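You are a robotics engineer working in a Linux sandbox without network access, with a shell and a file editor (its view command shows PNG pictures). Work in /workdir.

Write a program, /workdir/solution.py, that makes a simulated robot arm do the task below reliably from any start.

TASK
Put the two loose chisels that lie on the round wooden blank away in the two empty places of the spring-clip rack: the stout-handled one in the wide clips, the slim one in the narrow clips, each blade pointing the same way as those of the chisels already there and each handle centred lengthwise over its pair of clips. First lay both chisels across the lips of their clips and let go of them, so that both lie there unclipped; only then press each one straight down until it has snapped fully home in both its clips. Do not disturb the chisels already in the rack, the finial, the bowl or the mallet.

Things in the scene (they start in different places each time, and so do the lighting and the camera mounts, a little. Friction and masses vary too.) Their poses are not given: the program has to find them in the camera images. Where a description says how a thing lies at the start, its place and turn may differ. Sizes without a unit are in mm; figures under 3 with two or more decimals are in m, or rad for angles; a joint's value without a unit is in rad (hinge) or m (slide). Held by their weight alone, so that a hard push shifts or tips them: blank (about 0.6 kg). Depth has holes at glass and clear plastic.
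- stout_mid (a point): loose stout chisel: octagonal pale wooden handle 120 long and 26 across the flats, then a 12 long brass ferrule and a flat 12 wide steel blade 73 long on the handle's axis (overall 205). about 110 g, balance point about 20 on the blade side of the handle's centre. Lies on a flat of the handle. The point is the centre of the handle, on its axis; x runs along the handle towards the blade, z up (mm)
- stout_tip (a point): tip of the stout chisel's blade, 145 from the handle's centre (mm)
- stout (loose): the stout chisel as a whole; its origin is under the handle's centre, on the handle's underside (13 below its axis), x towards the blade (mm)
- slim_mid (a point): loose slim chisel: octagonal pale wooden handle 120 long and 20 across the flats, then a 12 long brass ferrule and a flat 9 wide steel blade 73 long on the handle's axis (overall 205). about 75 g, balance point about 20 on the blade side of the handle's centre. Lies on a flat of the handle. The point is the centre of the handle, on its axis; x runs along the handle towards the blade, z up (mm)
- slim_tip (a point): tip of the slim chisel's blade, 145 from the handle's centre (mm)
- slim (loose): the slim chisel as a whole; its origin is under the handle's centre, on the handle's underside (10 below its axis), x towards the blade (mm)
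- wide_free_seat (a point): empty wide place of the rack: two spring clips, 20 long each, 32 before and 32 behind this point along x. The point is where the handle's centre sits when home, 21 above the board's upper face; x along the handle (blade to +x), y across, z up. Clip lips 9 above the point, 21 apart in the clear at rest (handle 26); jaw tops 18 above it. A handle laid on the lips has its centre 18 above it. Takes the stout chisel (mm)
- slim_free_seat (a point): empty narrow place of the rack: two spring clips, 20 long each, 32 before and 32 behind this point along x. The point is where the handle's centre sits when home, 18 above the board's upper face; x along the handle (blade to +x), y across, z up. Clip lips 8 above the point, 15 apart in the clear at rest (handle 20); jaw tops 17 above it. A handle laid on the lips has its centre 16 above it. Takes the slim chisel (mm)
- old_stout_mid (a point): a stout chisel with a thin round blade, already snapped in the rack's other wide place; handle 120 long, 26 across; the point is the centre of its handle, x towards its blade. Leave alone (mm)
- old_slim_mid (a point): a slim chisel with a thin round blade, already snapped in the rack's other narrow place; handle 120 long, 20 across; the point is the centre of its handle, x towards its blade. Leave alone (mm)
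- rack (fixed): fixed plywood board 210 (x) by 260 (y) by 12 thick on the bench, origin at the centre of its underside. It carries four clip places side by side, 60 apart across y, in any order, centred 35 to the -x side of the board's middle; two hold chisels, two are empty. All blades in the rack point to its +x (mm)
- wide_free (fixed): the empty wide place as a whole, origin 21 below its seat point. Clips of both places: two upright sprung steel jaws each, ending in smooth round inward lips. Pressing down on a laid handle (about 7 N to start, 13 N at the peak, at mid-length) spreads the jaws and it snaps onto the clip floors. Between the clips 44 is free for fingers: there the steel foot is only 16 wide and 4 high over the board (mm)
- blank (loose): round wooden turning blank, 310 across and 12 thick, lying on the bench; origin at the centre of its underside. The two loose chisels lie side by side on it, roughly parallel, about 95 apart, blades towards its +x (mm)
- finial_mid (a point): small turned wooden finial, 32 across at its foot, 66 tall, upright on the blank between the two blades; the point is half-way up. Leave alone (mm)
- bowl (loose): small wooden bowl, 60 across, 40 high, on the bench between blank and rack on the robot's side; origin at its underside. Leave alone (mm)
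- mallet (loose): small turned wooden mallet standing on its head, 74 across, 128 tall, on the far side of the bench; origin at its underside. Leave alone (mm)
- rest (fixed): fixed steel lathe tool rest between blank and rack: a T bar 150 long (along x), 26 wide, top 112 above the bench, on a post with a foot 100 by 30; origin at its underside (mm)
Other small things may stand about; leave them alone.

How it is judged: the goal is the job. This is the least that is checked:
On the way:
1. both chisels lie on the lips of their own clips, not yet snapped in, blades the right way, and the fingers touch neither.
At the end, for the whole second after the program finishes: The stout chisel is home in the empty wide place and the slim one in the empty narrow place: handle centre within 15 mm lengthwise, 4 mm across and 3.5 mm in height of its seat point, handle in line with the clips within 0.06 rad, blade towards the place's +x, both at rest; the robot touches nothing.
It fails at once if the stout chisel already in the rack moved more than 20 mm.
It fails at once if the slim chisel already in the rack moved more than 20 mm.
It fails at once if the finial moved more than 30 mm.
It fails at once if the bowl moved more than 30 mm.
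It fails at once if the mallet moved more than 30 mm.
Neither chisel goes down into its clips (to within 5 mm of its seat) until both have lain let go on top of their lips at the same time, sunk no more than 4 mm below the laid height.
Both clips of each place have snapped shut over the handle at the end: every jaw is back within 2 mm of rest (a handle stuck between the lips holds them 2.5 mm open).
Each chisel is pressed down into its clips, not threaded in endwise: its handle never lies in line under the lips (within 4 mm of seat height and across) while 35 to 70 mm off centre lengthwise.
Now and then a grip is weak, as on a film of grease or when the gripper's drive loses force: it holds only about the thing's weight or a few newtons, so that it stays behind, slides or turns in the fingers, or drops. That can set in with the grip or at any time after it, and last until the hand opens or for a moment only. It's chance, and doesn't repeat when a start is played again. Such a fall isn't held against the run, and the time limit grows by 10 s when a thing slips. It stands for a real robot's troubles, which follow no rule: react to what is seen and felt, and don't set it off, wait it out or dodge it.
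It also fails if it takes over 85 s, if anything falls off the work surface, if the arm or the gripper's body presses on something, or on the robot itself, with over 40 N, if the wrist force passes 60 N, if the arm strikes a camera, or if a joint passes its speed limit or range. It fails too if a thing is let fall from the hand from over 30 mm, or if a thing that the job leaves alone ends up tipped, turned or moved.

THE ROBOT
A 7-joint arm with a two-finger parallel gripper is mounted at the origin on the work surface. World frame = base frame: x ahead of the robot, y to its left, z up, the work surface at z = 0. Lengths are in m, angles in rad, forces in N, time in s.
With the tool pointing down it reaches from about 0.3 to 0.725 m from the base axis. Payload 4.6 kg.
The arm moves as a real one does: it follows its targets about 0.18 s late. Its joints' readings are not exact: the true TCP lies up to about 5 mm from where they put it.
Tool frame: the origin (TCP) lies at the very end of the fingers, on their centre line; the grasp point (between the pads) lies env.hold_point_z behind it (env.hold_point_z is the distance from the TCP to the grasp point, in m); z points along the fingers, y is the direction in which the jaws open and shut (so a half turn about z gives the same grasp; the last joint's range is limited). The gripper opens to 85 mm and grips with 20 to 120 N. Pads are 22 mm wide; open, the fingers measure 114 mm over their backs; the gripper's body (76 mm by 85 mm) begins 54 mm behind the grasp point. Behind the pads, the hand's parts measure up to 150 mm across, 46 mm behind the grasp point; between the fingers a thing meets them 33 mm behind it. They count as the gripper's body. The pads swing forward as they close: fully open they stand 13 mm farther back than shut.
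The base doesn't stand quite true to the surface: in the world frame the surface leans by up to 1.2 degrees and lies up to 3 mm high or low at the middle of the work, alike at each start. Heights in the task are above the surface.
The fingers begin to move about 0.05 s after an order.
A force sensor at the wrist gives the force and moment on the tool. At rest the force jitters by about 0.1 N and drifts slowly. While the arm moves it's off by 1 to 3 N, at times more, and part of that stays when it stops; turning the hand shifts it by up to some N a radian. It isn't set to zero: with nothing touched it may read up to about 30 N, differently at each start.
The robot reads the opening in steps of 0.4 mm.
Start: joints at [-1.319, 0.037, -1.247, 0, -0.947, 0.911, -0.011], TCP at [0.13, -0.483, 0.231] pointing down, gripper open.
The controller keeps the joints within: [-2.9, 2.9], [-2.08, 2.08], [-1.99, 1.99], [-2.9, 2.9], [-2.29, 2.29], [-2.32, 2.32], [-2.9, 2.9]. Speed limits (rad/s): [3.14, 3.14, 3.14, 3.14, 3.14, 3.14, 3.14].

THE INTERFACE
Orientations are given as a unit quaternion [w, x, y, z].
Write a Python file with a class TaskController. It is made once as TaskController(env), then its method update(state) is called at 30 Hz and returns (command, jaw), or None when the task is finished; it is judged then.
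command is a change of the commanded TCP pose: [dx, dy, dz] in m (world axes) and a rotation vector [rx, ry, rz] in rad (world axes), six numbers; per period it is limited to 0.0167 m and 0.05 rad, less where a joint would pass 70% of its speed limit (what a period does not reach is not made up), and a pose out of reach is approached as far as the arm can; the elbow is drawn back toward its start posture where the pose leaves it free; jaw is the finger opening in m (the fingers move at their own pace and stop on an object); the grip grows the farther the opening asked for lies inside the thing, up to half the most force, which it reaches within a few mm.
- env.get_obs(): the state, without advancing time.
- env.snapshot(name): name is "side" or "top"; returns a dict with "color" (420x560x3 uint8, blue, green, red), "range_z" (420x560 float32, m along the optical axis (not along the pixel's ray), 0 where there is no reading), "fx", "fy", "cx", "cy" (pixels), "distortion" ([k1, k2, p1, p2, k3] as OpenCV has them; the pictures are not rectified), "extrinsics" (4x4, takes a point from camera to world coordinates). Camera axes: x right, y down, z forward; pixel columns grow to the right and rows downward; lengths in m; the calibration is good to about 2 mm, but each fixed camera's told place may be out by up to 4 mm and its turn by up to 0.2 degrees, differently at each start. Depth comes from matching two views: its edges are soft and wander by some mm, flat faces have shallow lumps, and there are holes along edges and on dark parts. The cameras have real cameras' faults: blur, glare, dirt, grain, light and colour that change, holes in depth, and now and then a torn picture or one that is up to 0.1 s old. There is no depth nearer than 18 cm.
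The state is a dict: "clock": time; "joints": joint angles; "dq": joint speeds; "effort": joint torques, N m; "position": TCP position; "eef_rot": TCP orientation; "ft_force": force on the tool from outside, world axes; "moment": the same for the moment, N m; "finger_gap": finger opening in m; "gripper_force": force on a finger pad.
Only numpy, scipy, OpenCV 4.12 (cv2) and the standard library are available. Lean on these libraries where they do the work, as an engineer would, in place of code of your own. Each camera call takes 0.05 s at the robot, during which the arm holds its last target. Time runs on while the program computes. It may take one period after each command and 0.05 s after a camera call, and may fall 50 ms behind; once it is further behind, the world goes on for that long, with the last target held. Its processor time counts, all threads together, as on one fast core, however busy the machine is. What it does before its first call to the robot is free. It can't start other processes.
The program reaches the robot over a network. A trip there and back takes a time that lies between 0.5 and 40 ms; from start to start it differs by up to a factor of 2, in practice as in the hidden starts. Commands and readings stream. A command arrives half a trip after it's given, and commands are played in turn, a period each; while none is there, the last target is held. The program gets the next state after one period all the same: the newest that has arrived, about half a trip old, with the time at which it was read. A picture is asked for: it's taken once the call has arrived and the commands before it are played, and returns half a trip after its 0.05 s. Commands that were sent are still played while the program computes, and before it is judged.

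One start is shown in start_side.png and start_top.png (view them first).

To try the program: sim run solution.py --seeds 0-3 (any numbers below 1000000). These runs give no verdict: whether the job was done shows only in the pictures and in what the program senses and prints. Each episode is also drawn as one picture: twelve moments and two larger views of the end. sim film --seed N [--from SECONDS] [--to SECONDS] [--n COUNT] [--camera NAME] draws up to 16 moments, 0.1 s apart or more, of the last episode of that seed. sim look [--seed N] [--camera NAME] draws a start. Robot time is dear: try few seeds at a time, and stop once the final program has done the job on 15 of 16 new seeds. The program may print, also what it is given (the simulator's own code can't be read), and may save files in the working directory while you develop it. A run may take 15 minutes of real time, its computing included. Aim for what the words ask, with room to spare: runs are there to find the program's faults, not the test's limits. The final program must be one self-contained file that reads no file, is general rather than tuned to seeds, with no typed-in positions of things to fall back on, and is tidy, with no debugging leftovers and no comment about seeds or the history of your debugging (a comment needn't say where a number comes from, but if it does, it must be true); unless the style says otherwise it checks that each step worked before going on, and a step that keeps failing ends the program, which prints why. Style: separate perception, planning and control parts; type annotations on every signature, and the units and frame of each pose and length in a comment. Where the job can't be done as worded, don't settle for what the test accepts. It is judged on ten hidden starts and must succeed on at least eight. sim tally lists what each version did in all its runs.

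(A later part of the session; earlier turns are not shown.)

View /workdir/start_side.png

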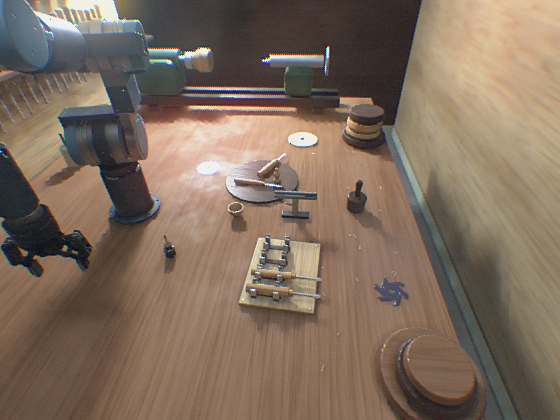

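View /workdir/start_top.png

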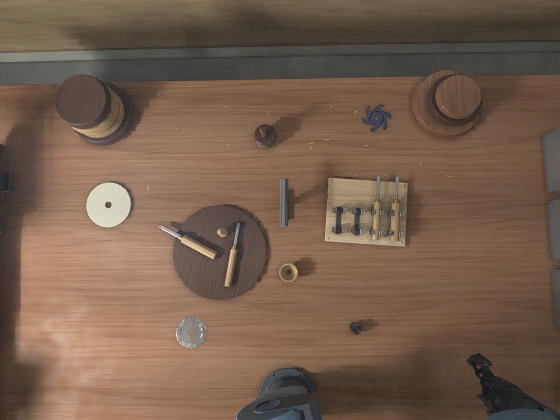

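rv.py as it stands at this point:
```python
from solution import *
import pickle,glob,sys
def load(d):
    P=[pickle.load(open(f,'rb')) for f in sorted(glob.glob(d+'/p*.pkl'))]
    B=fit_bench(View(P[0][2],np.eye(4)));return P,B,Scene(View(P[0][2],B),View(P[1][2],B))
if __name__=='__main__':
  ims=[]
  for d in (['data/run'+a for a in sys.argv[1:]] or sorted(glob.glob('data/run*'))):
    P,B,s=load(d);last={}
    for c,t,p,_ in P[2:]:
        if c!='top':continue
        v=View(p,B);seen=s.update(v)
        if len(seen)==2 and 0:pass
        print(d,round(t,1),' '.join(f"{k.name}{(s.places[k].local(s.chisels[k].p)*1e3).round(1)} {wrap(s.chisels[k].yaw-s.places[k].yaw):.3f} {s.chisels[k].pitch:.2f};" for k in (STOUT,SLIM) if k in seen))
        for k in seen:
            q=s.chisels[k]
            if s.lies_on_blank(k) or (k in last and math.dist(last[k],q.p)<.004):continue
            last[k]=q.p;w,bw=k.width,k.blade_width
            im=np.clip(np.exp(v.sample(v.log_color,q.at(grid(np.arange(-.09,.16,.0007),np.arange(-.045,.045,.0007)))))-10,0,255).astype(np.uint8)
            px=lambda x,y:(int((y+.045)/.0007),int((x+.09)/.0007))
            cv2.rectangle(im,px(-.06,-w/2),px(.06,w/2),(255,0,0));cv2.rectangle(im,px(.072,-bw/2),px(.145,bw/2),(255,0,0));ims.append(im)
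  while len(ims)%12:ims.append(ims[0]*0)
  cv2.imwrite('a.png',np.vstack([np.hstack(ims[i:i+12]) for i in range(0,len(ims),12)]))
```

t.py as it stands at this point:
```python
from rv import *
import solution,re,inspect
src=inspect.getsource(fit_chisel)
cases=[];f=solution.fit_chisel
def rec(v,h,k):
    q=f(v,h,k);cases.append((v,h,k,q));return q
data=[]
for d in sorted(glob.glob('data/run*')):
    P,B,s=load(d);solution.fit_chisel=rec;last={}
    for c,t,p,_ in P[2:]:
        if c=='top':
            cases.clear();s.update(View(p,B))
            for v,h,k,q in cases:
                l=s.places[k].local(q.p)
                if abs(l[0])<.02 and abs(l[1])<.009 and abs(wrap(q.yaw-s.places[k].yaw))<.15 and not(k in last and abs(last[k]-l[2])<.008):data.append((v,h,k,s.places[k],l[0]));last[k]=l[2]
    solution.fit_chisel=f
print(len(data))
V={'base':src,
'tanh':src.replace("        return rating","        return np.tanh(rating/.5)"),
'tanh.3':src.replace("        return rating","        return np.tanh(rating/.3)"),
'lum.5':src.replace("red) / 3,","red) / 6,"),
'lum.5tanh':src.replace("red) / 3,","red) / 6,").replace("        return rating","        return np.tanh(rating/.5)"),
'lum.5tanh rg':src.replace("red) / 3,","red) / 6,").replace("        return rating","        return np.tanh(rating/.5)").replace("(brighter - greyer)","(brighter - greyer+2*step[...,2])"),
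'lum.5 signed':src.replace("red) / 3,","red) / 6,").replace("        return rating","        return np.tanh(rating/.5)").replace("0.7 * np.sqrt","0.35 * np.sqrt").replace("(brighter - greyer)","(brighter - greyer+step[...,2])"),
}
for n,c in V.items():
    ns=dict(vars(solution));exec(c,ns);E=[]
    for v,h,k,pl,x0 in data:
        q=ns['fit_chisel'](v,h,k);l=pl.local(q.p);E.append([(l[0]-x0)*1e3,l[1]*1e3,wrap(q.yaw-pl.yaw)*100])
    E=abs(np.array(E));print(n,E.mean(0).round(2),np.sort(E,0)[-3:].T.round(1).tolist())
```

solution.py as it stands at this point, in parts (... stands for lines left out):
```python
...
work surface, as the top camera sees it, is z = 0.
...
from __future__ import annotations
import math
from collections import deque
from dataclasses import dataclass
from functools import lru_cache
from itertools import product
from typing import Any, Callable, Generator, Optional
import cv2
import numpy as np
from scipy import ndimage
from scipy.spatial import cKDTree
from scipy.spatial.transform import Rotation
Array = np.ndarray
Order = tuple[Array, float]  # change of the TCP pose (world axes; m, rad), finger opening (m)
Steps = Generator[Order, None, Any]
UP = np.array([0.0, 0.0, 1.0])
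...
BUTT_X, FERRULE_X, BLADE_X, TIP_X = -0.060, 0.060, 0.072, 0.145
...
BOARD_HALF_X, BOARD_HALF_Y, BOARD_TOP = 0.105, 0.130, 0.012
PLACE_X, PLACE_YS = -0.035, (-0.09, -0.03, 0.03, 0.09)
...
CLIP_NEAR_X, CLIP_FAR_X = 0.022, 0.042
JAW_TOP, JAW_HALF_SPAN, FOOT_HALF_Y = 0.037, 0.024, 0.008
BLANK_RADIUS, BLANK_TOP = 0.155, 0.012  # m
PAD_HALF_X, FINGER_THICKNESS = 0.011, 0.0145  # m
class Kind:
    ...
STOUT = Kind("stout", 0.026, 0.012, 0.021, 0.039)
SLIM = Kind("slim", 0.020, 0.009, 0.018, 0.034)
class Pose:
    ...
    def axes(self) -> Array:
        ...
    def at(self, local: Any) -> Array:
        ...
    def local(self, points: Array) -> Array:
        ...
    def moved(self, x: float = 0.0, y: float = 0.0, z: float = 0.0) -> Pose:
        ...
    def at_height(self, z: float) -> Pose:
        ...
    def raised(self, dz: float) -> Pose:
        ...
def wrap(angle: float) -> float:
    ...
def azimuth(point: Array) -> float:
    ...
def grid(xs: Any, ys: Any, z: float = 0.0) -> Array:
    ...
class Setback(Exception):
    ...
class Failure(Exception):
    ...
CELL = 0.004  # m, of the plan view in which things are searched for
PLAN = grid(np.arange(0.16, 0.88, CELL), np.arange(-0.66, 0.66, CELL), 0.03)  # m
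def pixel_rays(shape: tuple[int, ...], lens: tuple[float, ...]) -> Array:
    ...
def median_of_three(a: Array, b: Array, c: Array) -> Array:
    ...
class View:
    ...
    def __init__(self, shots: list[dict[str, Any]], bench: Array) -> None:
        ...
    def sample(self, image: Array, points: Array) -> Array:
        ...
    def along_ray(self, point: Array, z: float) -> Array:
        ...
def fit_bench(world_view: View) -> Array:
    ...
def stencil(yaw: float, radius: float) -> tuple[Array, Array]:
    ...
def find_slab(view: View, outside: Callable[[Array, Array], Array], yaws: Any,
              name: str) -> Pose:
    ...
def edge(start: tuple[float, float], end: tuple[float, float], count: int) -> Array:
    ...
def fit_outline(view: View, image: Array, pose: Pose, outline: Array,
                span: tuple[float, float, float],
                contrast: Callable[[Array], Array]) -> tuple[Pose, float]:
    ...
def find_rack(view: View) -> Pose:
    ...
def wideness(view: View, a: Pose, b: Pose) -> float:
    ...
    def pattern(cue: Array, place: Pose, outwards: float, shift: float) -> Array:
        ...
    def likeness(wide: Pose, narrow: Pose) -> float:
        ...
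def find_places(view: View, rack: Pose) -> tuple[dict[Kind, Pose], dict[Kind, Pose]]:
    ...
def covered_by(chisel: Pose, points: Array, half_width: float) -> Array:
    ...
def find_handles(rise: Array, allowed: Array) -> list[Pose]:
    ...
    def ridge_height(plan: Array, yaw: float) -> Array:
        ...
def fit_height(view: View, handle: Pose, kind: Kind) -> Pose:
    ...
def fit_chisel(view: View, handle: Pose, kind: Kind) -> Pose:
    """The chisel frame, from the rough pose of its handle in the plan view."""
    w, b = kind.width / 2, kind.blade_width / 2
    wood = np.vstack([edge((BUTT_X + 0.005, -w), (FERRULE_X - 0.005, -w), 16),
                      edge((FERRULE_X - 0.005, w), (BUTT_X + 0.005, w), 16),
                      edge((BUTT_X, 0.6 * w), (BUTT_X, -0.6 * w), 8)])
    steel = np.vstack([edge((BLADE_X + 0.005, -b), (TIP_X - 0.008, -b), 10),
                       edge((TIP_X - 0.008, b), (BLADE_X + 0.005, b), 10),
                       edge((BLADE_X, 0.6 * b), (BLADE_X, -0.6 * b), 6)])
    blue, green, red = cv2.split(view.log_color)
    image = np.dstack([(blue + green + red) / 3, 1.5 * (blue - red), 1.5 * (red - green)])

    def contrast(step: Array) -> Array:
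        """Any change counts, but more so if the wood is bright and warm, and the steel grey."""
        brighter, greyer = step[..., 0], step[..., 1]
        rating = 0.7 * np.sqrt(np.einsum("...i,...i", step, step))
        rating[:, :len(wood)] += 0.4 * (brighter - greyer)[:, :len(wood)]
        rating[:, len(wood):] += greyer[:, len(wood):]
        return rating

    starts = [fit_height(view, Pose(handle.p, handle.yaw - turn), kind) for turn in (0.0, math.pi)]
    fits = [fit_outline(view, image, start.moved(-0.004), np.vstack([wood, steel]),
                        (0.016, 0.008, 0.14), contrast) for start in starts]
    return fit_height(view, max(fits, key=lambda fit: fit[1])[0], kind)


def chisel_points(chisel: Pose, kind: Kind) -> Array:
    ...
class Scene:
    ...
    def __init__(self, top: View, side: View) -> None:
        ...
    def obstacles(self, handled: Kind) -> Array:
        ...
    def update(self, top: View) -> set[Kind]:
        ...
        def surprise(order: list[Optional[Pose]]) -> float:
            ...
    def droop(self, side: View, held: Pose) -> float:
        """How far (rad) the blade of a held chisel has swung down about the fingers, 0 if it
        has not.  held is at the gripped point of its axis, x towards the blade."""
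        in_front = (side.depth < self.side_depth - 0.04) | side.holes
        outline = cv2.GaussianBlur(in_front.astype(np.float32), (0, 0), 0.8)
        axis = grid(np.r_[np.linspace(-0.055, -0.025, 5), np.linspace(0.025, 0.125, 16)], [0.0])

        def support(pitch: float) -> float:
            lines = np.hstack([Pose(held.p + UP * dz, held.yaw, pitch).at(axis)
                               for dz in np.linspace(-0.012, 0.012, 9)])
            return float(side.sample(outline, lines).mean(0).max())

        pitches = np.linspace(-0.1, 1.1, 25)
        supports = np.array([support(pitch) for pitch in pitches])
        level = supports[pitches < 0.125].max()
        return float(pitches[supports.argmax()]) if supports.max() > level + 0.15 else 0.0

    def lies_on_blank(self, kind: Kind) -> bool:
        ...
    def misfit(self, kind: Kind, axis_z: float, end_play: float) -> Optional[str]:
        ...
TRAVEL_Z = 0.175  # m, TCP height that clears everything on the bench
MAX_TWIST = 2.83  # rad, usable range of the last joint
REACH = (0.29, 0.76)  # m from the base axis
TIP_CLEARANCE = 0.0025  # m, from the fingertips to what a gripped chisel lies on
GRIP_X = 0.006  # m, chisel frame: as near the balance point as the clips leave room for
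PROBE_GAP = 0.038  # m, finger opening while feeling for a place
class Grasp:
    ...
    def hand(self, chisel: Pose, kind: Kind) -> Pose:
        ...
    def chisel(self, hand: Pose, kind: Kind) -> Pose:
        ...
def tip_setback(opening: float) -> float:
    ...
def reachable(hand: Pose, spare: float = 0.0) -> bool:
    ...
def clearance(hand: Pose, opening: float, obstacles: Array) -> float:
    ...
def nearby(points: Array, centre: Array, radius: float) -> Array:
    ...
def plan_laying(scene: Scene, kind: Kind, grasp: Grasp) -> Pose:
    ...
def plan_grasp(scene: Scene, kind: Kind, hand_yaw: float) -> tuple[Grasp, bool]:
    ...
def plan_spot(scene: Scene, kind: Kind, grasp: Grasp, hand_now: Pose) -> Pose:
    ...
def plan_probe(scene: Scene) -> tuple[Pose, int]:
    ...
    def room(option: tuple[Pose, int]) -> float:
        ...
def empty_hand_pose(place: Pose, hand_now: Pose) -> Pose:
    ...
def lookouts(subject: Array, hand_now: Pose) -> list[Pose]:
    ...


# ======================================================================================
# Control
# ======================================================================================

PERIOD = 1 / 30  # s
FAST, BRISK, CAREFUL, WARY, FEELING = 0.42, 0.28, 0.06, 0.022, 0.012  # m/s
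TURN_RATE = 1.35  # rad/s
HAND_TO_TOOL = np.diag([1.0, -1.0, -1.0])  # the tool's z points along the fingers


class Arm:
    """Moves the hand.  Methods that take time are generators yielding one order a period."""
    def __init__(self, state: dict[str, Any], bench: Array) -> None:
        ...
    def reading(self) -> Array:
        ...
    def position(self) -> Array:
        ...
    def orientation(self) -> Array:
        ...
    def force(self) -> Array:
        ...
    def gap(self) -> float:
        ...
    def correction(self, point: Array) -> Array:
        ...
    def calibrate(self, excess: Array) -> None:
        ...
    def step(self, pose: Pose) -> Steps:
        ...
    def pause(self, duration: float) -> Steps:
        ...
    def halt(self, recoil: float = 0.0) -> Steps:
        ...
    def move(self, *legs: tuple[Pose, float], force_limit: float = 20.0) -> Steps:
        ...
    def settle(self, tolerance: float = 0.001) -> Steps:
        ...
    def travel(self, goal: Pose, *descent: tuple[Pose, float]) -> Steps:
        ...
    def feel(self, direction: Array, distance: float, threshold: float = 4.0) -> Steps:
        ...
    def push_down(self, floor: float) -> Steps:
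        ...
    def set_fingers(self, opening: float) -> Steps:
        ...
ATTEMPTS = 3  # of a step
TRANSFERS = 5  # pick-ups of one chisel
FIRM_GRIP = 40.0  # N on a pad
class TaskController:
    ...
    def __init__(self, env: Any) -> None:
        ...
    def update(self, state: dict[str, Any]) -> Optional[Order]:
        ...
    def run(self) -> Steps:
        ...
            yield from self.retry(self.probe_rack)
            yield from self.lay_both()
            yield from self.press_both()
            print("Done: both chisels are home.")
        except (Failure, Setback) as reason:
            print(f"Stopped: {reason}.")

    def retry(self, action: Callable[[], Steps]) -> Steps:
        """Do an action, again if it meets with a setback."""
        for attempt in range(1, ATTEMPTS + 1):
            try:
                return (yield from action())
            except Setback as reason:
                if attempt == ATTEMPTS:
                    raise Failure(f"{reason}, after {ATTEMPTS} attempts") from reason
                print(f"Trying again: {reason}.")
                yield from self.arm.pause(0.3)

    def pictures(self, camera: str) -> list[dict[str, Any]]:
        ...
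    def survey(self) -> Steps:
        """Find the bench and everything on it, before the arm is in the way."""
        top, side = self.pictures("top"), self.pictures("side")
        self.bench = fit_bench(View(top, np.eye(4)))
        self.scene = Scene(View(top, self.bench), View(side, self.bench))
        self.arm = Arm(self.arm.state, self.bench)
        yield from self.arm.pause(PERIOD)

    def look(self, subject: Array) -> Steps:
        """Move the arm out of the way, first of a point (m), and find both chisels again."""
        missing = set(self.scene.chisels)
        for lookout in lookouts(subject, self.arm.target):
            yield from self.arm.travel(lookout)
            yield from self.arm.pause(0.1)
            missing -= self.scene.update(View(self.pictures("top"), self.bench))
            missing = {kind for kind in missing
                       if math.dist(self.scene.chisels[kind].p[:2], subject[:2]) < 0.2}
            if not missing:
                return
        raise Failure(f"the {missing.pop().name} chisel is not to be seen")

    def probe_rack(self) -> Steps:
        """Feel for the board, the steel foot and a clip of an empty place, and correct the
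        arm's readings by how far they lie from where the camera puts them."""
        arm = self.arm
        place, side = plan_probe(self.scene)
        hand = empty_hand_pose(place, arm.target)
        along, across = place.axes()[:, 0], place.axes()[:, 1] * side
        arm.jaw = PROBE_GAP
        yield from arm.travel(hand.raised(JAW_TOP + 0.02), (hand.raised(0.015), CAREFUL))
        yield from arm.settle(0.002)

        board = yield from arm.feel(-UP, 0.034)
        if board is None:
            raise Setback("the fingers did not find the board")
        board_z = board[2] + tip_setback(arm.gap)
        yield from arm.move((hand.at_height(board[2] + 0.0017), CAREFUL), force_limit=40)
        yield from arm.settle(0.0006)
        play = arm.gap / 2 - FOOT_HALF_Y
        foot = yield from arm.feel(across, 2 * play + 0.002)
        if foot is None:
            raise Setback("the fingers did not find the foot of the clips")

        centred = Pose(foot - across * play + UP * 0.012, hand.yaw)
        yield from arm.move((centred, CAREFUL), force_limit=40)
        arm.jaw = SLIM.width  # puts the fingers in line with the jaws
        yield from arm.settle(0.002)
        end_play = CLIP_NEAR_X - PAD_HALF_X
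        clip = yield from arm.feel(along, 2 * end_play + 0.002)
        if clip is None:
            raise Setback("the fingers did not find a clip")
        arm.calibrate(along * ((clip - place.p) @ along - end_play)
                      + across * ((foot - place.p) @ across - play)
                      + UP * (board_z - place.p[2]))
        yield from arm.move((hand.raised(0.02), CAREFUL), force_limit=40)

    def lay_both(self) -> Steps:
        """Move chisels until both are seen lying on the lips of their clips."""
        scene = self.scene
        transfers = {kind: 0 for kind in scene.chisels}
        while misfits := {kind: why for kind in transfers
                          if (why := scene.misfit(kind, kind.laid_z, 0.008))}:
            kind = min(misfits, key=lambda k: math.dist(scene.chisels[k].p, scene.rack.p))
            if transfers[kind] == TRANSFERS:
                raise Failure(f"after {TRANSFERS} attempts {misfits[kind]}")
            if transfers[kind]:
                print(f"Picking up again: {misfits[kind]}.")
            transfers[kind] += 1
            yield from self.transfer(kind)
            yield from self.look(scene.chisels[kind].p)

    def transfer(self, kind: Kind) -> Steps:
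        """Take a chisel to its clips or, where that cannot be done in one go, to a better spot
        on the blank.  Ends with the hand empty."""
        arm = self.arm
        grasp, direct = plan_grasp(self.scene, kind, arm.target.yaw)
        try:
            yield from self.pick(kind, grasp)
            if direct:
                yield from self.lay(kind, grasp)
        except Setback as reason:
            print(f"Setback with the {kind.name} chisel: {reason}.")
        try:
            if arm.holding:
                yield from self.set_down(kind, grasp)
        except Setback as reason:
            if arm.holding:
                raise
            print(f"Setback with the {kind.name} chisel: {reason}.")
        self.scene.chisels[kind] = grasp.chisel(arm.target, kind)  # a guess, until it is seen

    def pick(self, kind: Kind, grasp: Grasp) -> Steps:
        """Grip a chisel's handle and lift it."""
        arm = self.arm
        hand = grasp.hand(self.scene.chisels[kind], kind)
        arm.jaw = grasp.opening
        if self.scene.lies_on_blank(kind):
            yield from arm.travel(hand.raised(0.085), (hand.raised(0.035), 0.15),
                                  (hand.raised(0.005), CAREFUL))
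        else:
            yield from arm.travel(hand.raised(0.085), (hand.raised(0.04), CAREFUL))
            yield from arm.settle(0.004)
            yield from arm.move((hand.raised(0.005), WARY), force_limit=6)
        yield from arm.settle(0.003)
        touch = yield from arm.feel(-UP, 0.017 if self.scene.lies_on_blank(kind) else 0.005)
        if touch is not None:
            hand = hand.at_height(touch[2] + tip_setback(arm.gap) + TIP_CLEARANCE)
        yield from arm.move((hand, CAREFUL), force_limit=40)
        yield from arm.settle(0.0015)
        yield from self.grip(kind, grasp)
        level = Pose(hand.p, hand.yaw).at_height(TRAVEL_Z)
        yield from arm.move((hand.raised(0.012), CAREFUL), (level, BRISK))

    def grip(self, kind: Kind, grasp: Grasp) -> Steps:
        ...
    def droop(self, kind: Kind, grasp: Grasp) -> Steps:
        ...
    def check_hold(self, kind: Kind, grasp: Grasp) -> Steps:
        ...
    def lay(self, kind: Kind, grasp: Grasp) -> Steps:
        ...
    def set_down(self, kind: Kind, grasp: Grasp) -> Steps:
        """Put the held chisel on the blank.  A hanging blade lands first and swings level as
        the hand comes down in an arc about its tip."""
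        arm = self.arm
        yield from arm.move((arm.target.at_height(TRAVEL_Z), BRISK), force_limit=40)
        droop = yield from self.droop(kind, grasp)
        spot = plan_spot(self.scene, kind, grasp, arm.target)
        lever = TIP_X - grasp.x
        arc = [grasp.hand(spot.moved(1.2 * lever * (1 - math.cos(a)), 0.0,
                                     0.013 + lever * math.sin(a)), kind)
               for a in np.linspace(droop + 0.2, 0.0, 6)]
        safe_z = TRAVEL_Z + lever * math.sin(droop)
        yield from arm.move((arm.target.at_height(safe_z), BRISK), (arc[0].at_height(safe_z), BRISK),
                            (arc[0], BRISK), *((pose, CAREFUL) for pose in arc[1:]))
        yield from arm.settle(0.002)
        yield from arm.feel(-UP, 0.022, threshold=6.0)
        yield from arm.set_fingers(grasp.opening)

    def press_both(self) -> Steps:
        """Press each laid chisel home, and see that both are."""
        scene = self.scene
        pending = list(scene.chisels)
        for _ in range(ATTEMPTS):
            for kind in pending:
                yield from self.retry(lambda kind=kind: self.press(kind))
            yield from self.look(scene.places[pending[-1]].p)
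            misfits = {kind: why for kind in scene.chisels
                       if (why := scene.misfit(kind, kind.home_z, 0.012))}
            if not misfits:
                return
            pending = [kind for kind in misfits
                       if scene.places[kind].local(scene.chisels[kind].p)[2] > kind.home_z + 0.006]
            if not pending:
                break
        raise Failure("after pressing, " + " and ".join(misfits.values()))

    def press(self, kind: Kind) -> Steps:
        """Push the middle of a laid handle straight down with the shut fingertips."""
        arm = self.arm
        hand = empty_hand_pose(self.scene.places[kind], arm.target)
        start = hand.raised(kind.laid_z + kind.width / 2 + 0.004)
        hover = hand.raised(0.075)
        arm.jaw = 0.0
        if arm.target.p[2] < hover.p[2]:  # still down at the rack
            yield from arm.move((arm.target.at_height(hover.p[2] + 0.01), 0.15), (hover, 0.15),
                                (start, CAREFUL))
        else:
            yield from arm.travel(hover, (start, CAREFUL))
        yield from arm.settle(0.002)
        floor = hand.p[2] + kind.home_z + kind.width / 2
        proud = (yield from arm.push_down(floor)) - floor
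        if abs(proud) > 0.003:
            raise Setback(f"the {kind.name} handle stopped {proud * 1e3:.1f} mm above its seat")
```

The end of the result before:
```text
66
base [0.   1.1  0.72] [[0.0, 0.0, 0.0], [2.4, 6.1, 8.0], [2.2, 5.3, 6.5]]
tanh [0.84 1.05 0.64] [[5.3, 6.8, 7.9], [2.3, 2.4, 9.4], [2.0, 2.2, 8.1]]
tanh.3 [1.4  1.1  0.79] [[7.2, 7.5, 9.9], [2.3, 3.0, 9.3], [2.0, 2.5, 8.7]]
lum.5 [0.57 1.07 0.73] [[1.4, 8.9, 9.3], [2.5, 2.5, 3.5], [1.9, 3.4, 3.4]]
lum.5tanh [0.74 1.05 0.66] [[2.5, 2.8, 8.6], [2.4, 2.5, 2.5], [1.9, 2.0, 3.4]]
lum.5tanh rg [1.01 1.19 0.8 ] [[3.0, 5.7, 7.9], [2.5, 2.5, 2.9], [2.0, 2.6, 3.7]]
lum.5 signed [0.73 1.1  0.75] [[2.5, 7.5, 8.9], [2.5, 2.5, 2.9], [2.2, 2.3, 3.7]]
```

```bash
cd /workdir; python3 - <<'E'
s=open('t.py').read()
i=s.index("V={");j=s.index("for n,c in V")
s=s[:i]+'''
for g in sorted(glob.glob('data/g*.pkl')):
    d=pickle.load(open(g,'rb'));top=d['top'][:3];B=fit_bench(View(top,np.eye(4)));cases.clear();solution.fit_chisel=rec;Scene(View(top,B),View(d['side'][:3],B));solution.fit_chisel=f
    data+=[(v,h,k,q,0) for v,h,k,q in cases]
a=src.replace("red) / 3,","red) / 6,")
def mk(sat,nb,ne,lum=6):
    c=src.replace("red) / 3,",f"red) / {lum},").replace("(BUTT_X, -0.6 * w), 8)])",f"(BUTT_X, -0.6 * w), 8)]+[edge((FERRULE_X, 0.5 * w), (FERRULE_X, -0.5 * w), {nb})]*({nb}>0))").replace("-0.6 * b), 6)",f"-0.6 * b), {ne})")
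    if nb:c=c.replace("        return rating",f"        rating[:,40:len(wood)]=-greyer[:,40:len(wood)]\\n        return rating")
    return c.replace("        return rating",f"        return {sat}*np.tanh(rating/{sat})")
V={'base':src,**{str(p):mk(*p) for p in((.5,0,6),(.5,6,6),(1,0,10),(1,6,10),(1,6,10,4.5),(.7,8,10),(9,6,10))}}
'''+s[j:].replace("E=abs(np.array(E));print(n,E.mean(0).round(2),np.sort(E,0)[-3:].T.round(1).tolist())","E=np.array(E);[print(n,e.mean(0).round(2),abs(e).mean(0).round(2),np.sort(abs(e),0)[-3:].T.round(1).tolist()) for e in(E[:-72],E[-72:])]")
open('t.py','w').write(s)
E
python3 t.py
```

```text
66
base [ 0.    0.15 -0.1 ] [0.   1.1  0.72] [[0.0, 0.0, 0.0], [2.4, 6.1, 8.0], [2.2, 5.3, 6.5]]
base [0. 0. 0.] [0. 0. 0.] [[0.0, 0.0, 0.0], [0.0, 0.0, 0.0], [0.0, 0.0, 0.0]]
(0.5, 0, 6) [-0.35 -0.29  0.25] [0.74 1.05 0.66] [[2.5, 2.8, 8.6], [2.4, 2.5, 2.5], [1.9, 2.0, 3.4]]
(0.5, 0, 6) [-0.21 -0.   -0.02] [0.3  0.07 0.17] [[0.7, 1.1, 1.4], [0.2, 0.3, 0.4], [0.6, 0.6, 0.6]]
(0.5, 6, 6) [-0.43 -0.33  0.23] [0.95 1.02 0.64] [[3.4, 6.1, 7.2], [2.3, 2.3, 2.5], [1.9, 2.0, 3.4]]
(0.5, 6, 6) [ 0.12  0.02 -0.03] [0.36 0.08 0.16] [[1.4, 1.4, 1.4], [0.2, 0.3, 0.4], [0.6, 0.6, 0.6]]
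(1, 0, 10) [ 0.23 -0.42  0.29] [0.57 1.08 0.72] [[1.4, 8.9, 9.3], [2.4, 2.5, 3.4], [2.0, 3.4, 3.4]]
(1, 0, 10) [ 0.45  0.   -0.01] [0.45 0.07 0.12] [[2.5, 2.9, 4.8], [0.3, 0.3, 0.4], [0.3, 0.3, 0.6]]
(1, 6, 10) [-0.01 -0.46  0.3 ] [0.67 1.07 0.71] [[2.7, 7.1, 8.6], [2.4, 2.5, 3.5], [2.0, 3.4, 3.4]]
(1, 6, 10) [ 0.54  0.01 -0.02] [0.57 0.09 0.14] [[2.1, 2.5, 4.5], [0.3, 0.3, 0.3], [0.3, 0.6, 0.6]]
(1, 6, 10, 4.5) [-0.03 -0.36  0.2 ] [0.64 0.99 0.63] [[2.3, 7.5, 8.6], [2.2, 2.4, 3.5], [1.7, 3.4, 3.4]]
(1, 6, 10, 4.5) [ 0.34  0.   -0.01] [0.37 0.06 0.1 ] [[1.4, 1.4, 1.4], [0.2, 0.2, 0.3], [0.3, 0.3, 0.3]]
(0.7, 8, 10) [-0.17 -0.51  0.33] [0.77 1.1  0.73] [[2.6, 6.8, 8.2], [2.3, 2.5, 3.5], [2.0, 3.4, 3.4]]
(0.7, 8, 10) [ 0.36  0.   -0.03] [0.42 0.08 0.14] [[1.4, 1.8, 2.5], [0.2, 0.3, 0.4], [0.3, 0.6, 0.6]]
(9, 6, 10) [ 0.04 -0.66  0.42] [0.65 1.13 0.8 ] [[2.2, 7.9, 8.6], [2.5, 3.5, 4.0], [2.8, 3.4, 3.7]]
(9, 6, 10) [ 0.83  0.   -0.04] [0.83 0.13 0.16] [[2.9, 3.8, 4.8], [0.4, 0.5, 0.6], [0.6, 0.6, 0.6]]
```

```bash
cd /workdir; python3 - <<'E'
s=open('t.py').read()
s=s[:s.index("for n,c in V")]+'''
ims=[]
F=[]
for c in(src,mk(.5,0,6),mk(1,6,10,4.5)):ns=dict(vars(solution));exec(c,ns);F.append(ns['fit_chisel'])
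for v,h,k,pl,x0 in data:
    Q=[f(v,h,k) for f in F]
    if max(math.dist(q.p,Q[0].p) for q in Q)>.003:
        print([(pl.local(q.p)*1e3).round(1) for q in Q+[fit_height(v,h,k)]])
        for q in Q:
            w,bw=k.width,k.blade_width
            im=np.clip(np.exp(v.sample(v.log_color,q.at(grid(np.arange(-.09,.16,.0006),np.arange(-.04,.04,.0006)))))-10,0,255).astype(np.uint8)
            px=lambda x,y:(int((y+.04)/.0006),int((x+.09)/.0006))
            cv2.rectangle(im,px(-.06,-w/2),px(.06,w/2),(255,0,0));cv2.rectangle(im,px(.072,-bw/2),px(.145,bw/2),(255,0,0));ims.append(im)
while len(ims)%12:ims.append(ims[0]*0)
cv2.imwrite('a.png',np.vstack([np.hstack(ims[i:i+12]) for i in range(0,len(ims),12)]))
'''
open('t2.py','w').write(s)
E
python3 t2.py
```

View /workdir/a.png

```text
66
[array([19.8,  1.9, 32.8]), array([19.5, -1.1, 32.7]), array([19.8, -1.3, 32.7]), array([13. ,  0.3, 33.6])]
[array([ 1.8,  8. , 23.9]), array([ 0.3,  1.3, 24.5]), array([ 0.4, -3.5, 24.3]), array([ 2.8,  0.7, 24.2])]
[array([ 2.9,  2.3, 21.5]), array([ 2.5, -1. , 21.6]), array([ 2.8, -0.9, 21.6]), array([ 8.6, -1.9, 22.1])]
[array([ 2.1,  6.1, 18.4]), array([ 0.9,  1.4, 18.6]), array([-0.2,  0.5, 18.6]), array([ 3.1,  0.7, 18.8])]
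[array([-7.2, -0.1, 40.8]), array([ 1.4, -0.8, 41.2]), array([ 1.4, -0.8, 41.2]), array([ 1.4, -0.3, 41.2])]
[array([-7.6, -0.2, 23.1]), array([-7.3, -0.4, 23. ]), array([-0.1, -0.8, 23.2]), array([ 5. , -1.6, 23.6])]
```

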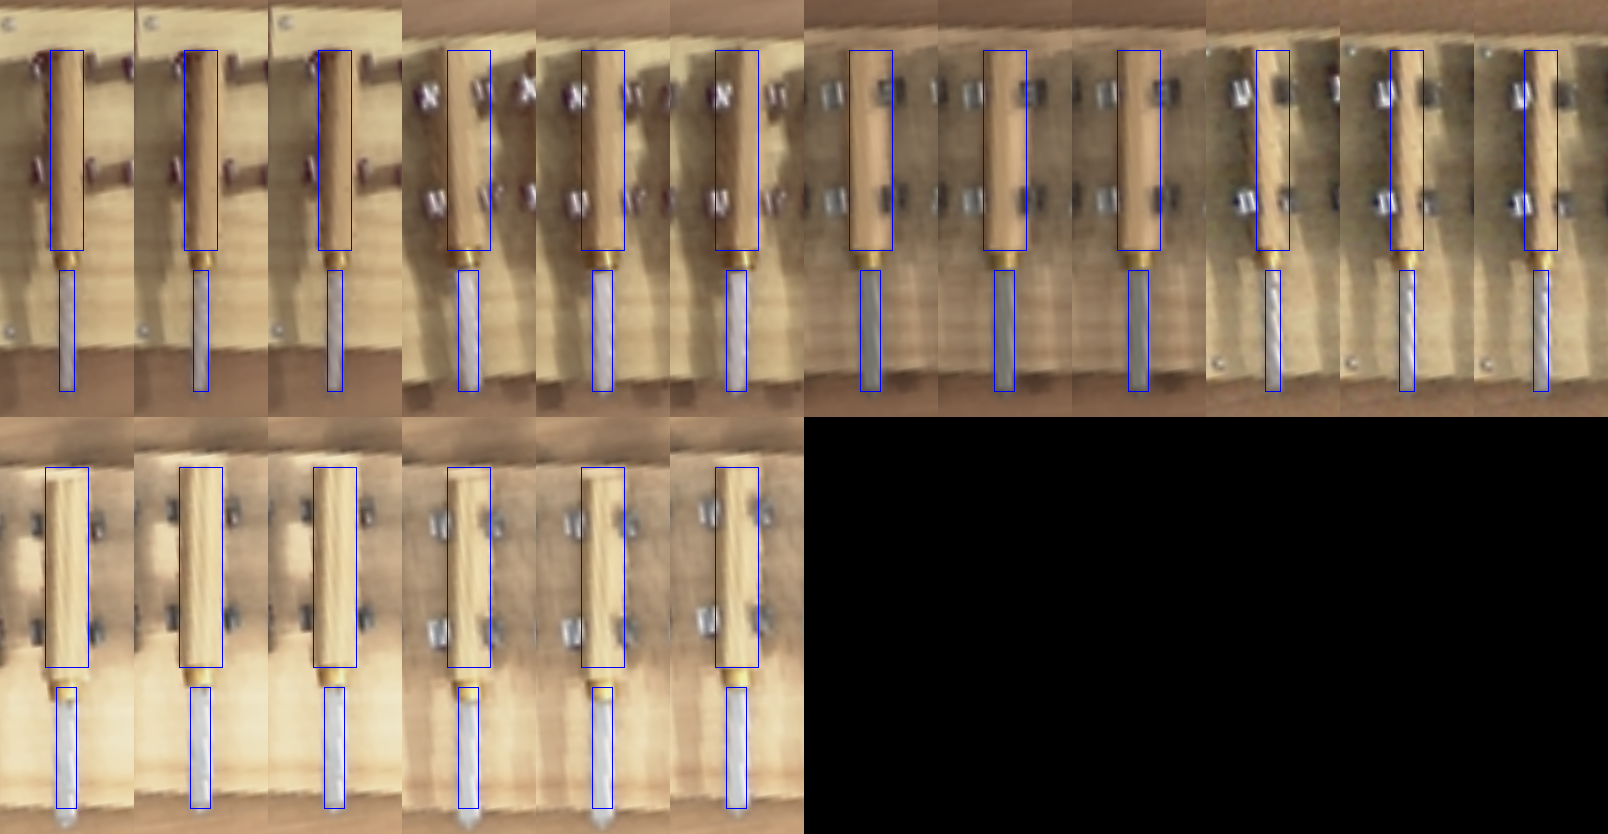

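```bash
cd /workdir; cat > e9.py <<'E'
exec(open('ed.py').read())
rep('    steel = np.vstack([edge((BLADE_X + 0.005, -b)','    starts = [fit_height','''    brass = edge((FERRULE_X, 0.5 * w), (FERRULE_X, -0.5 * w), 6)
    steel = np.vstack([edge((BLADE_X + 0.005, -b), (TIP_X - 0.008, -b), 10),
                       edge((TIP_X - 0.008, b), (BLADE_X + 0.005, b), 10),
                       edge((BLADE_X, 0.6 * b), (BLADE_X, -0.6 * b), 10)])
    blue, green, red = cv2.split(view.log_color)
    image = np.dstack([(blue + green + red) / 4.5, 1.5 * (blue - red), 1.5 * (red - green)])

    def contrast(step: Array) -> Array:
        """Wood should be brighter and warmer than what is beside it, brass warmer than wood, and
        steel greyer.  Along wood and steel, any change of colour counts too."""
        brighter, greyer = step[..., 0], step[..., 1]
        change = 0.7 * np.sqrt(np.einsum("...i,...i", step, step))
        return np.tanh(np.hstack([(change + 0.4 * (brighter - greyer))[:, :len(wood)],
                                  -greyer[:, len(wood):-len(steel)],
                                  (change + greyer)[:, -len(steel):]]))

''')
sub("np.vstack([wood, steel])","np.vstack([wood, brass, steel])")
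open('solution.py','w').write(s)
E
python3 e9.py; cat > h_pivot.py <<'E'
_U=TaskController
class TaskController(_U):
    picks=0
    def pick(s,kind,grasp):
        s.picks+=1;c=s.scene.chisels[kind]
        if s.picks==1:s.scene.chisels[kind]=Pose(c.p+UP*.004,c.yaw,-.65)
        if s.picks==3:s.scene.chisels[kind]=c.moved(-.014)
        return super().pick(kind,grasp)
E
python3 mkdev.py h_pivot.py; sim run dev.py --seeds 22,17
```

```text
seed 22: ran (71.13 s, 1.24 s of it while the program computed)
  peaks (forces smoothed over 0.04 s; joint_speed as a share of its limit): {'wrist_N': 29.39, 'joint_speed': 0.68}
  printed:
    /workdir/data/run604459
    9.3 calibrate [3.2, 2.1, -7.2]
    17.4 pick stout x=0.006 flip=False open=0.048 gap=0.0241 f=62 room=12
    17.6 droop 0.65
    Setback with the stout chisel: it has turned by 0.65 rad in the fingers.
    17.9 droop 0.65
    23.9 update stout[-49.1, 337.4, 12.5] -0.430 0.00; slim[-64.0, 400.6, 8.8] 0.443 0.00;
    Picking up again: the stout chisel is off by -49 mm lengthwise, 337 mm across, -27 mm in height and -0.43 rad.
    29.7 pick stout x=0.006 flip=False open=0.048 gap=0.0244 f=59 room=76
    34.2 lay dz=-1.7
    36.2 update stout[0.2, -0.4, 36.9] -0.000 0.00;
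    41.3 pick slim x=0.006 flip=False open=0.042 gap=0.0182 f=58 room=65
    46.0 lay dz=-2.2
    48.0 update stout[0.2, -0.3, 36.8] -0.000 0.00; slim[13.3, -0.9, 32.7] 0.003 0.00;
    Picking up again: the slim chisel is off by 13 mm lengthwise, -1 mm across, -1 mm in height and 0.00 rad.
    55.0 pick slim x=-0.007325386686993335 flip=False open=0.042 gap=0.0182 f=63 room=5
    58.5 lay dz=-0.8
    60.4 update stout[0.2, -0.3, 36.7] -0.000 0.00; slim[1.0, -0.6, 34.7] 0.003 0.00;
    64.4 push_down -0.3
    67.6 push_down -0.4
    69.5 update stout[-0.8, -0.9, 20.1] 0.006 0.00; slim[2.0, -1.1, 18.8] 0.006 0.00;
    Done: both chisels are home.
seed 17: ran (74.33 s, 1.26 s of it while the program computed)
  peaks (forces smoothed over 0.04 s; joint_speed as a share of its limit): {'wrist_N': 32.86, 'joint_speed': 0.5}
  printed:
    /workdir/data/run1832634
    10.4 calibrate [3.1, 0.4, -6.2]
    17.4 pick stout x=0.006 flip=True open=0.048 gap=0.0244 f=59 room=13
    17.5 droop 0.80
    Setback with the stout chisel: it has turned by 0.80 rad in the fingers.
    17.8 droop 0.80
    24.5 update stout[-193.0, -476.0, 11.4] -1.697 0.00; slim[-91.5, -554.0, 9.2] 0.622 0.00;
    Picking up again: the stout chisel is off by -193 mm lengthwise, -476 mm across, -28 mm in height and -1.70 rad.
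    30.0 pick stout x=0.006 flip=True open=0.048 gap=0.0244 f=59 room=110
    35.0 lay dz=0.2
    37.2 update stout[1.7, 0.1, 38.7] -0.002 0.00; slim[-91.5, -553.7, 9.5] 0.618 0.00;
    43.2 pick slim x=0.006 flip=False open=0.042 gap=0.0182 f=62 room=106
    48.1 lay dz=2.8
    50.2 update stout[1.8, 0.1, 38.6] -0.002 0.00; slim[18.2, 1.0, 33.3] -0.008 0.00;
    Picking up again: the slim chisel is off by 18 mm lengthwise, 1 mm across, -1 mm in height and -0.01 rad.
    57.0 pick slim x=-0.0121908124674637 flip=False open=0.042 gap=0.0182 f=59 room=3
    60.8 lay dz=-0.9
    62.9 update stout[1.8, 0.2, 38.2] -0.002 0.00; slim[7.2, 1.6, 32.1] -0.008 0.00;
    67.3 push_down -0.5
    70.5 push_down -0.4
    72.7 update stout[1.3, 0.7, 20.8] -0.005 0.00; slim[6.4, 1.3, 17.3] -0.008 0.00;
    Done: both chisels are home.
seed 17 drawn, picture: /workdir/pics/film_64_17.png
seed 22 drawn, picture: /workdir/pics/film_64_22.png
2 run
```

```bash
cd /workdir; sim film --seed 22 --from 17 --to 23 --n 8; sim tally | tail -8; cat > t.py <<'E'
from rv import *
import solution,inspect,textwrap
c=textwrap.dedent(inspect.getsource(Scene.droop)).replace("    return float(pitches","    return level,supports.max(),pitches[supports.argmax()]\n    return float(pitches");ns=dict(vars(solution));exec(c,ns)
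for d in sorted(glob.glob('data/run*')):
    P,B,s=load(d);o=[]
    for cam,t,p,(pos,yaw,pitch) in P[2:]:
        if cam=='side':
            v=View(p,B);r=max((ns['droop'](s,v,Pose(pos+UP*.009,yaw+f)) for f in(0,math.pi)),key=lambda r:r[0]);o.append('%.2f/%.2f'%r[:2])
    print(d,*o)
E
python3 t.py
```

View /workdir/pics/film_64_22.png

```text
picture: /workdir/pics/part_1_22.png
version 6, dev.py: 2 runs, on seeds 0-1; peak wrist force 26 N, highest fall 1 mm, largest shift of a thing to be left alone 1 mm
version 7, dev.py: 4 runs, on seeds 0,2-3,7; peak wrist force 31 N, highest fall 1 mm, largest shift of a thing to be left alone 0 mm
version 8, dev.py: 6 runs, on seeds 12-17; peak wrist force 32 N, highest fall 1 mm, largest shift of a thing to be left alone 0 mm
version 9, dev.py: 3 runs, on seeds 18-20; peak wrist force 31 N, highest fall 34 mm, largest shift of a thing to be left alone 0 mm
version 10, dev.py: 2 runs, on seeds 15,21; peak wrist force 31 N, highest fall 118 mm, largest shift of a thing to be left alone 0 mm
version 11, dev.py: 2 runs, on seeds 22-23; peak wrist force 28 N, highest fall 0 mm, largest shift of a thing to be left alone 0 mm
version 12, dev.py: 2 runs, on seeds 17,22; peak wrist force 33 N, highest fall 1 mm, largest shift of a thing to be left alone 0 mm
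The program as it stands hasn't run.
data/run1555311 1.00/1.00 1.00/1.00 0.99/0.99 1.00/1.00
data/run1832634 1.00/1.00 1.00/1.00 1.00/1.00 1.00/1.00 0.96/0.97 0.95/0.95 0.95/0.95 0.93/0.93
data/run1901215 0.95/0.95 1.00/1.00 0.67/0.67 1.00/1.00 0.99/0.99 0.99/0.99 1.00/1.00 1.00/1.00 1.00/1.00 0.99/0.99
data/run210781 1.00/1.00 1.00/1.00 1.00/1.00 1.00/1.00 0.97/1.00 0.97/0.97
data/run323702 0.83/0.96 1.00/1.00 1.00/1.00 1.00/1.00 1.00/1.00 0.99/0.99 0.99/0.99
data/run345063 1.00/1.00 1.00/1.00 1.00/1.00 1.00/1.00
data/run390295 1.00/1.00 1.00/1.00 1.00/1.00 1.00/1.00
data/run54030 1.00/1.00 1.00/1.00 1.00/1.00 1.00/1.00
data/run563986 1.00/1.00 1.00/1.00 1.00/1.00 1.00/1.00
data/run588468 0.99/0.99 1.00/1.00 1.00/1.00 1.00/1.00
data/run604459 0.39/0.39 0.38/0.38 1.00/1.00 1.00/1.00 0.98/0.98 0.99/0.99 0.98/0.98 0.98/0.98
data/run658708 1.00/1.00 1.00/1.00 1.00/1.00 0.99/0.99
data/run723676 1.00/1.00 1.00/1.00 1.00/1.00 1.00/1.00
data/run778731 1.00/1.00 1.00/1.00 0.99/0.99 1.00/1.00 1.00/1.00 0.98/0.98
data/run797898 0.97/0.97 1.00/1.00 1.00/1.00 1.00/1.00 1.00/1.00
data/run892680 1.00/1.00 1.00/1.00 1.00/1.00 0.99/0.99
data/run901303 0.98/0.98 1.00/1.00 1.00/1.00 1.00/1.00
```

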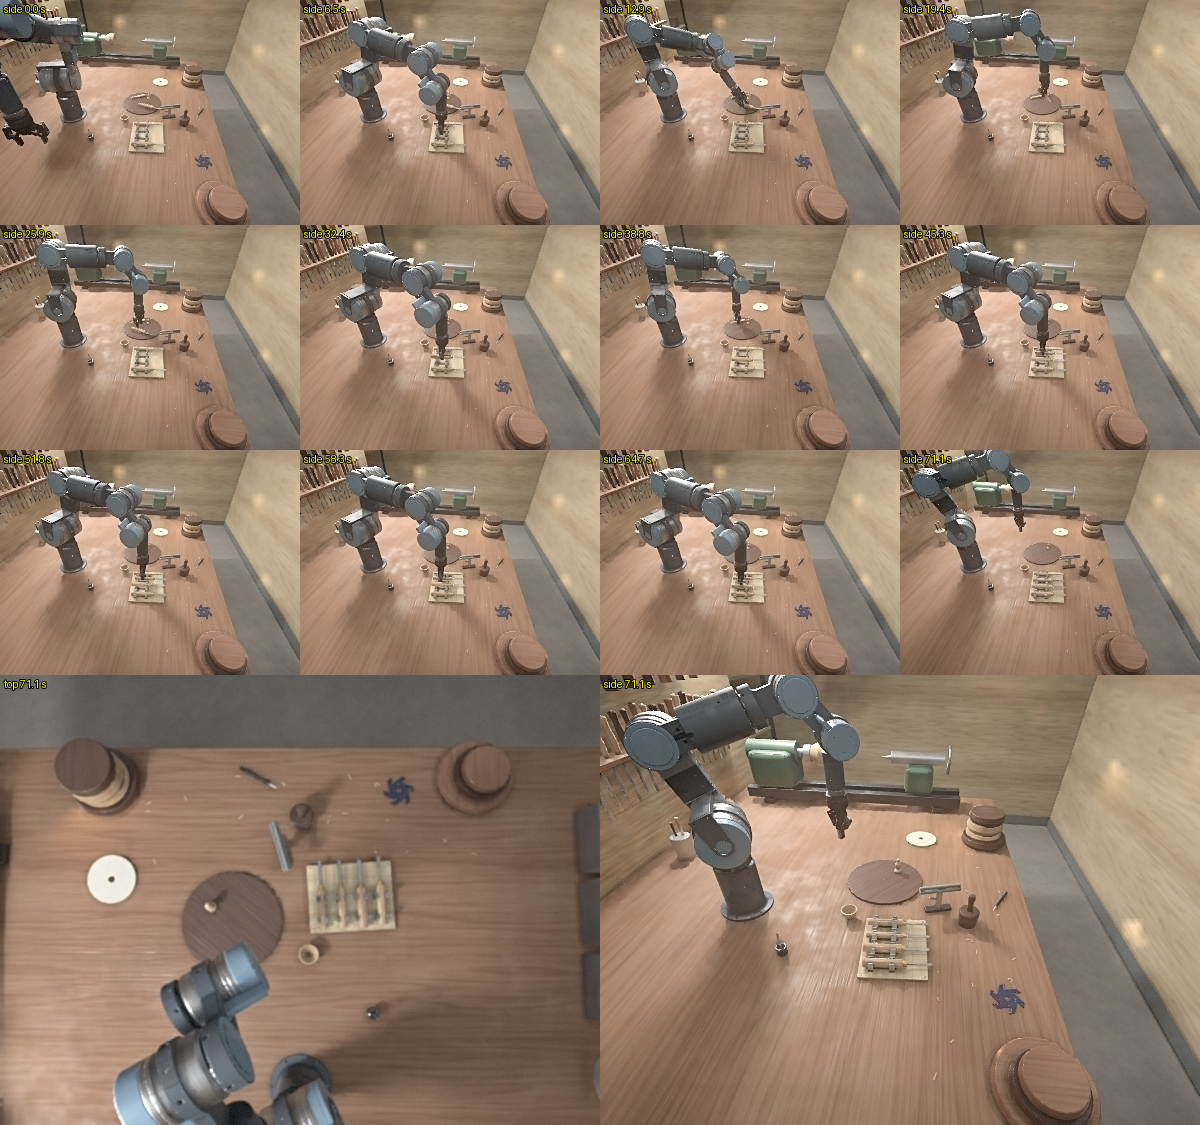

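```bash
cd /workdir; cat > e10.py <<'E'
exec(open('ed.py').read())
rep("    def look(self","    def probe_rack",'''    def look(self, *kinds: Kind) -> Steps:
        """Move the arm out of the way until these chisels have been found again."""
        missing = set(kinds)
        for lookout in lookouts(self.scene.chisels[kinds[0]].p, self.arm.target):
            yield from self.arm.travel(lookout)
            yield from self.arm.pause(0.1)
            missing -= self.scene.update(View(self.pictures("top"), self.bench))
            if not missing:
                return
        raise Failure(f"the {missing.pop().name} chisel is not to be seen")

''')
sub("yield from self.look(scene.chisels[kind].p)","yield from self.retry(self.look, kind)")
sub("yield from self.look(scene.places[pending[-1]].p)","yield from self.retry(self.look, STOUT, SLIM)")
sub("self.retry(lambda kind=kind: self.press(kind))","self.retry(self.press, kind)")
sub("action: Callable[[], Steps]) -> Steps:","action: Callable[..., Steps], *arguments: Any) -> Steps:")
sub("return (yield from action())","return (yield from action(*arguments))")
rep("        try:\n            if arm.holding:","        self.scene.chisels[kind] = grasp.chisel","        yield from self.retry(self.set_down, kind, grasp)\n")
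sub('''        """Put the held chisel on the blank.  A hanging blade lands first and swings level as
        the hand comes down in an arc about its tip."""
        arm = self.arm
''','''        """Put the chisel on the blank if it is still held.  A hanging blade lands first and
        swings level as the hand comes down in an arc about its tip."""
        arm = self.arm
        if not arm.holding:
            return
''')
sub('''        if self.scene.lies_on_blank(kind):
            yield from arm.travel(hand.raised(0.085), (hand.raised(0.035), 0.15),
                                  (hand.raised(0.005), CAREFUL))
        else:
''','''        on_blank = self.scene.lies_on_blank(kind)
        if on_blank:
            yield from arm.travel(hand.raised(0.085), (hand.raised(0.035), STEADY),
                                  (hand.raised(0.006), CAREFUL))
        else:  # what lies under and around it is less sure
''')
sub("0.017 if self.scene.lies_on_blank(kind) else 0.005","0.018 if on_blank else 0.005")
sub("FAST, BRISK, CAREFUL, WARY, FEELING = 0.42, 0.28, 0.06,","FAST, BRISK, STEADY, CAREFUL, WARY, FEELING = 0.42, 0.28, 0.15, 0.06,")
sub('''0.01), 0.15), (hover, 0.15),
                                (start, CAREFUL))''','''0.01), STEADY),
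                                (hover, STEADY), (start, CAREFUL))''')
open('solution.py','w').write(s)
E
python3 e10.py; cat > t.py <<'E'
import pickle,glob,numpy as np
for f in glob.glob('data/run*/log.pkl'):
    log,B=pickle.load(open(f,'rb'));F=np.array([l[0]['ft_force'] for l in log]);z=np.array([l[0]['position'][2] for l in log])
    d=np.linalg.norm(F[12:]-F[:-12],axis=1);m=(z[12:]>.09)&(z[:-12]>.09);print(round(d[m].max(),1),end=' ')
E
python3 t.py; cat > h_drop.py <<'E'
_U=TaskController
class TaskController(_U):
    k=0
    def update(s,st):
        r=super().update(st)
        if r is not None and s.k<8 and s.arm.holding:
            p=s.arm.position
            if s.k or (p[2]>.15 and math.dist(p[:2],s.scene.blank.p[:2])>.21):
                s.k+=1;return r[0],s.arm.jaw+.018
        return r
E
python3 mkdev.py h_drop.py; sim run dev.py --seeds 24-27; sim tally | tail -2
```

```text
3.8 4.5 3.7 3.7 4.1 4.2 4.0 4.2 3.9 4.1 3.7 4.0 3.4 3.8 4.1 4.0 4.3 seed 24: ran (71.29 s, 1.3 s of it while the program computed)
  peaks (forces smoothed over 0.04 s; joint_speed as a share of its limit): {'wrist_N': 29.11, 'joint_speed': 0.59}
  printed:
    /workdir/data/run278626
    8.7 calibrate [3.3, -2.1, 1.9]
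    15.9 pick stout x=0.0 flip=False open=0.048 gap=0.0244 f=59 room=19
    Setback with the stout chisel: the chisel slipped out of the fingers.
    19.1 update slim[102.7, 588.2, 8.5] -1.406 0.00; stout[14.4, 301.9, 2.2] -0.923 0.00;
    Picking up again: the stout chisel is off by 14 mm lengthwise, 302 mm across, -37 mm in height and -0.92 rad.
    25.9 pick stout x=-0.042 flip=False open=0.048 gap=0.0244 f=59 room=3
    32.8 update slim[102.7, 588.1, 8.7] -1.406 0.00; stout[3.7, 661.0, 12.2] -1.409 0.00;
    38.6 pick slim x=0.006 flip=False open=0.042 gap=0.0182 f=59 room=42
    43.9 lay dz=0.2
    46.0 update slim[5.2, -1.1, 33.1] 0.000 0.00; stout[3.7, 661.2, 12.6] -1.412 0.00;
    Picking up again: the stout chisel is off by 4 mm lengthwise, 661 mm across, -26 mm in height and -1.41 rad.
    52.5 pick stout x=0.006 flip=False open=0.048 gap=0.0244 f=59 room=55
    57.9 lay dz=0.2
    60.0 update slim[5.2, -1.0, 32.8] 0.000 0.00; stout[5.2, -0.1, 38.2] -0.003 0.00;
    64.3 push_down -0.5
    67.6 push_down -0.5
    69.6 update slim[4.6, -1.2, 16.7] 0.003 0.00; stout[5.2, 0.0, 20.5] -0.006 0.00;
    Done: both chisels are home.
seed 25: ran (55.7 s, 1.11 s of it while the program computed)
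  peaks (forces smoothed over 0.04 s; joint_speed as a share of its limit): {'wrist_N': 32.58, 'joint_speed': 0.58}
  printed:
    /workdir/data/run110271
    9.8 calibrate [0.7, 3.0, -3.0]
    16.3 pick stout x=0.006 flip=False open=0.048 gap=0.0244 f=59 room=33
    Setback with the stout chisel: the chisel slipped out of the fingers.
    19.2 update stout[23.6, -160.8, 0.5] -0.612 0.00; slim[169.9, -531.0, 10.3] 1.320 0.00;
    Picking up again: the stout chisel is off by 24 mm lengthwise, -161 mm across, -39 mm in height and -0.61 rad.
    25.6 pick stout x=-0.006 flip=False open=0.039 gap=0.0244 f=59 room=17
    30.0 lay dz=-0.7
    31.9 update stout[1.3, 1.4, 37.2] -0.020 0.00; slim[170.0, -531.2, 9.9] 1.320 0.00;
    38.3 pick slim x=0.006 flip=False open=0.042 gap=0.0182 f=59 room=85
    43.1 lay dz=4.1
    45.0 update stout[1.6, 1.8, 37.3] -0.020 0.00; slim[2.9, 1.3, 31.9] -0.014 0.00;
    48.8 push_down -0.4
    52.1 push_down -0.5
    54.0 update stout[1.2, 1.8, 18.7] -0.017 0.00; slim[3.3, 1.3, 17.8] -0.017 0.00;
    Done: both chisels are home.
seed 26: ran (33.1 s, 0.76 s of it while the program computed)
  peaks (forces smoothed over 0.04 s; joint_speed as a share of its limit): {'wrist_N': 25.1, 'joint_speed': 0.45}
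  printed:
    /workdir/data/run792133
    10.5 calibrate [0.5, 2.1, -7.3]
    16.8 pick stout x=0.042 flip=False open=0.048 gap=0.0244 f=59 room=25
    22.6 update slim[-134.4, -484.9, 9.0] -1.396 0.00; stout[-83.5, -315.5, 14.6] -0.078 0.00;
    Picking up again: the stout chisel is off by -83 mm lengthwise, -316 mm across, -24 mm in height and -0.08 rad.
    28.4 pick stout x=0.006 flip=False open=0.048 gap=0.0244 f=59 room=29
    Setback with the stout chisel: the chisel slipped out of the fingers.
    31.4 update slim[-134.3, -484.9, 8.1] -1.396 0.00; stout[-18.1, -86.3, 12.5] -0.006 0.00;
    Picking up again: the stout chisel is off by -18 mm lengthwise, -86 mm across, -26 mm in height and -0.01 rad.
    Stopped: the stout chisel lies where the hand cannot get at it.
seed 27: ran (55.44 s, 1.17 s of it while the program computed)
  peaks (forces smoothed over 0.04 s; joint_speed as a share of its limit): {'wrist_N': 30.31, 'joint_speed': 0.49}
  printed:
    /workdir/data/run420610
    8.8 calibrate [-3.6, 6.3, -0.1]
    15.0 pick slim x=0.006 flip=False open=0.042 gap=0.0182 f=59 room=76
    Setback with the slim chisel: the chisel slipped out of the fingers.
    18.2 update stout[-158.7, 574.5, 14.3] -0.044 0.00; slim[-97.6, 192.3, -1.6] 0.988 0.00;
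    Picking up again: the slim chisel is off by -98 mm lengthwise, 192 mm across, -36 mm in height and 0.99 rad.
    24.8 pick slim x=0.006 flip=False open=0.042 gap=0.0182 f=59 room=18
    29.4 lay dz=-0.8
    31.5 update stout[-158.8, 574.6, 14.0] -0.044 0.00; slim[1.1, -1.5, 31.4] 0.000 0.00;
    37.0 pick stout x=-0.006 flip=False open=0.048 gap=0.0244 f=59 room=9
    42.2 lay dz=0.5
    44.4 update stout[-1.5, -0.6, 39.6] 0.003 0.00; slim[1.1, -1.4, 31.6] 0.000 0.00;
    48.6 push_down -0.4
    51.8 push_down -0.2
    53.8 update stout[-1.9, -0.1, 23.0] 0.000 0.00; slim[0.7, -2.0, 16.8] 0.006 0.00;
    Done: both chisels are home.
seed 24 drawn, picture: /workdir/pics/film_68_24.png
seed 25 drawn, picture: /workdir/pics/film_68_25.png
seed 26 drawn, picture: /workdir/pics/film_68_26.png
seed 27 drawn, picture: /workdir/pics/film_68_27.png
4 run
version 13, dev.py: 4 runs, on seeds 24-27; peak wrist force 33 N, highest fall 115 mm, largest shift of a thing to be left alone 19 mm
The program as it stands hasn't run.
```

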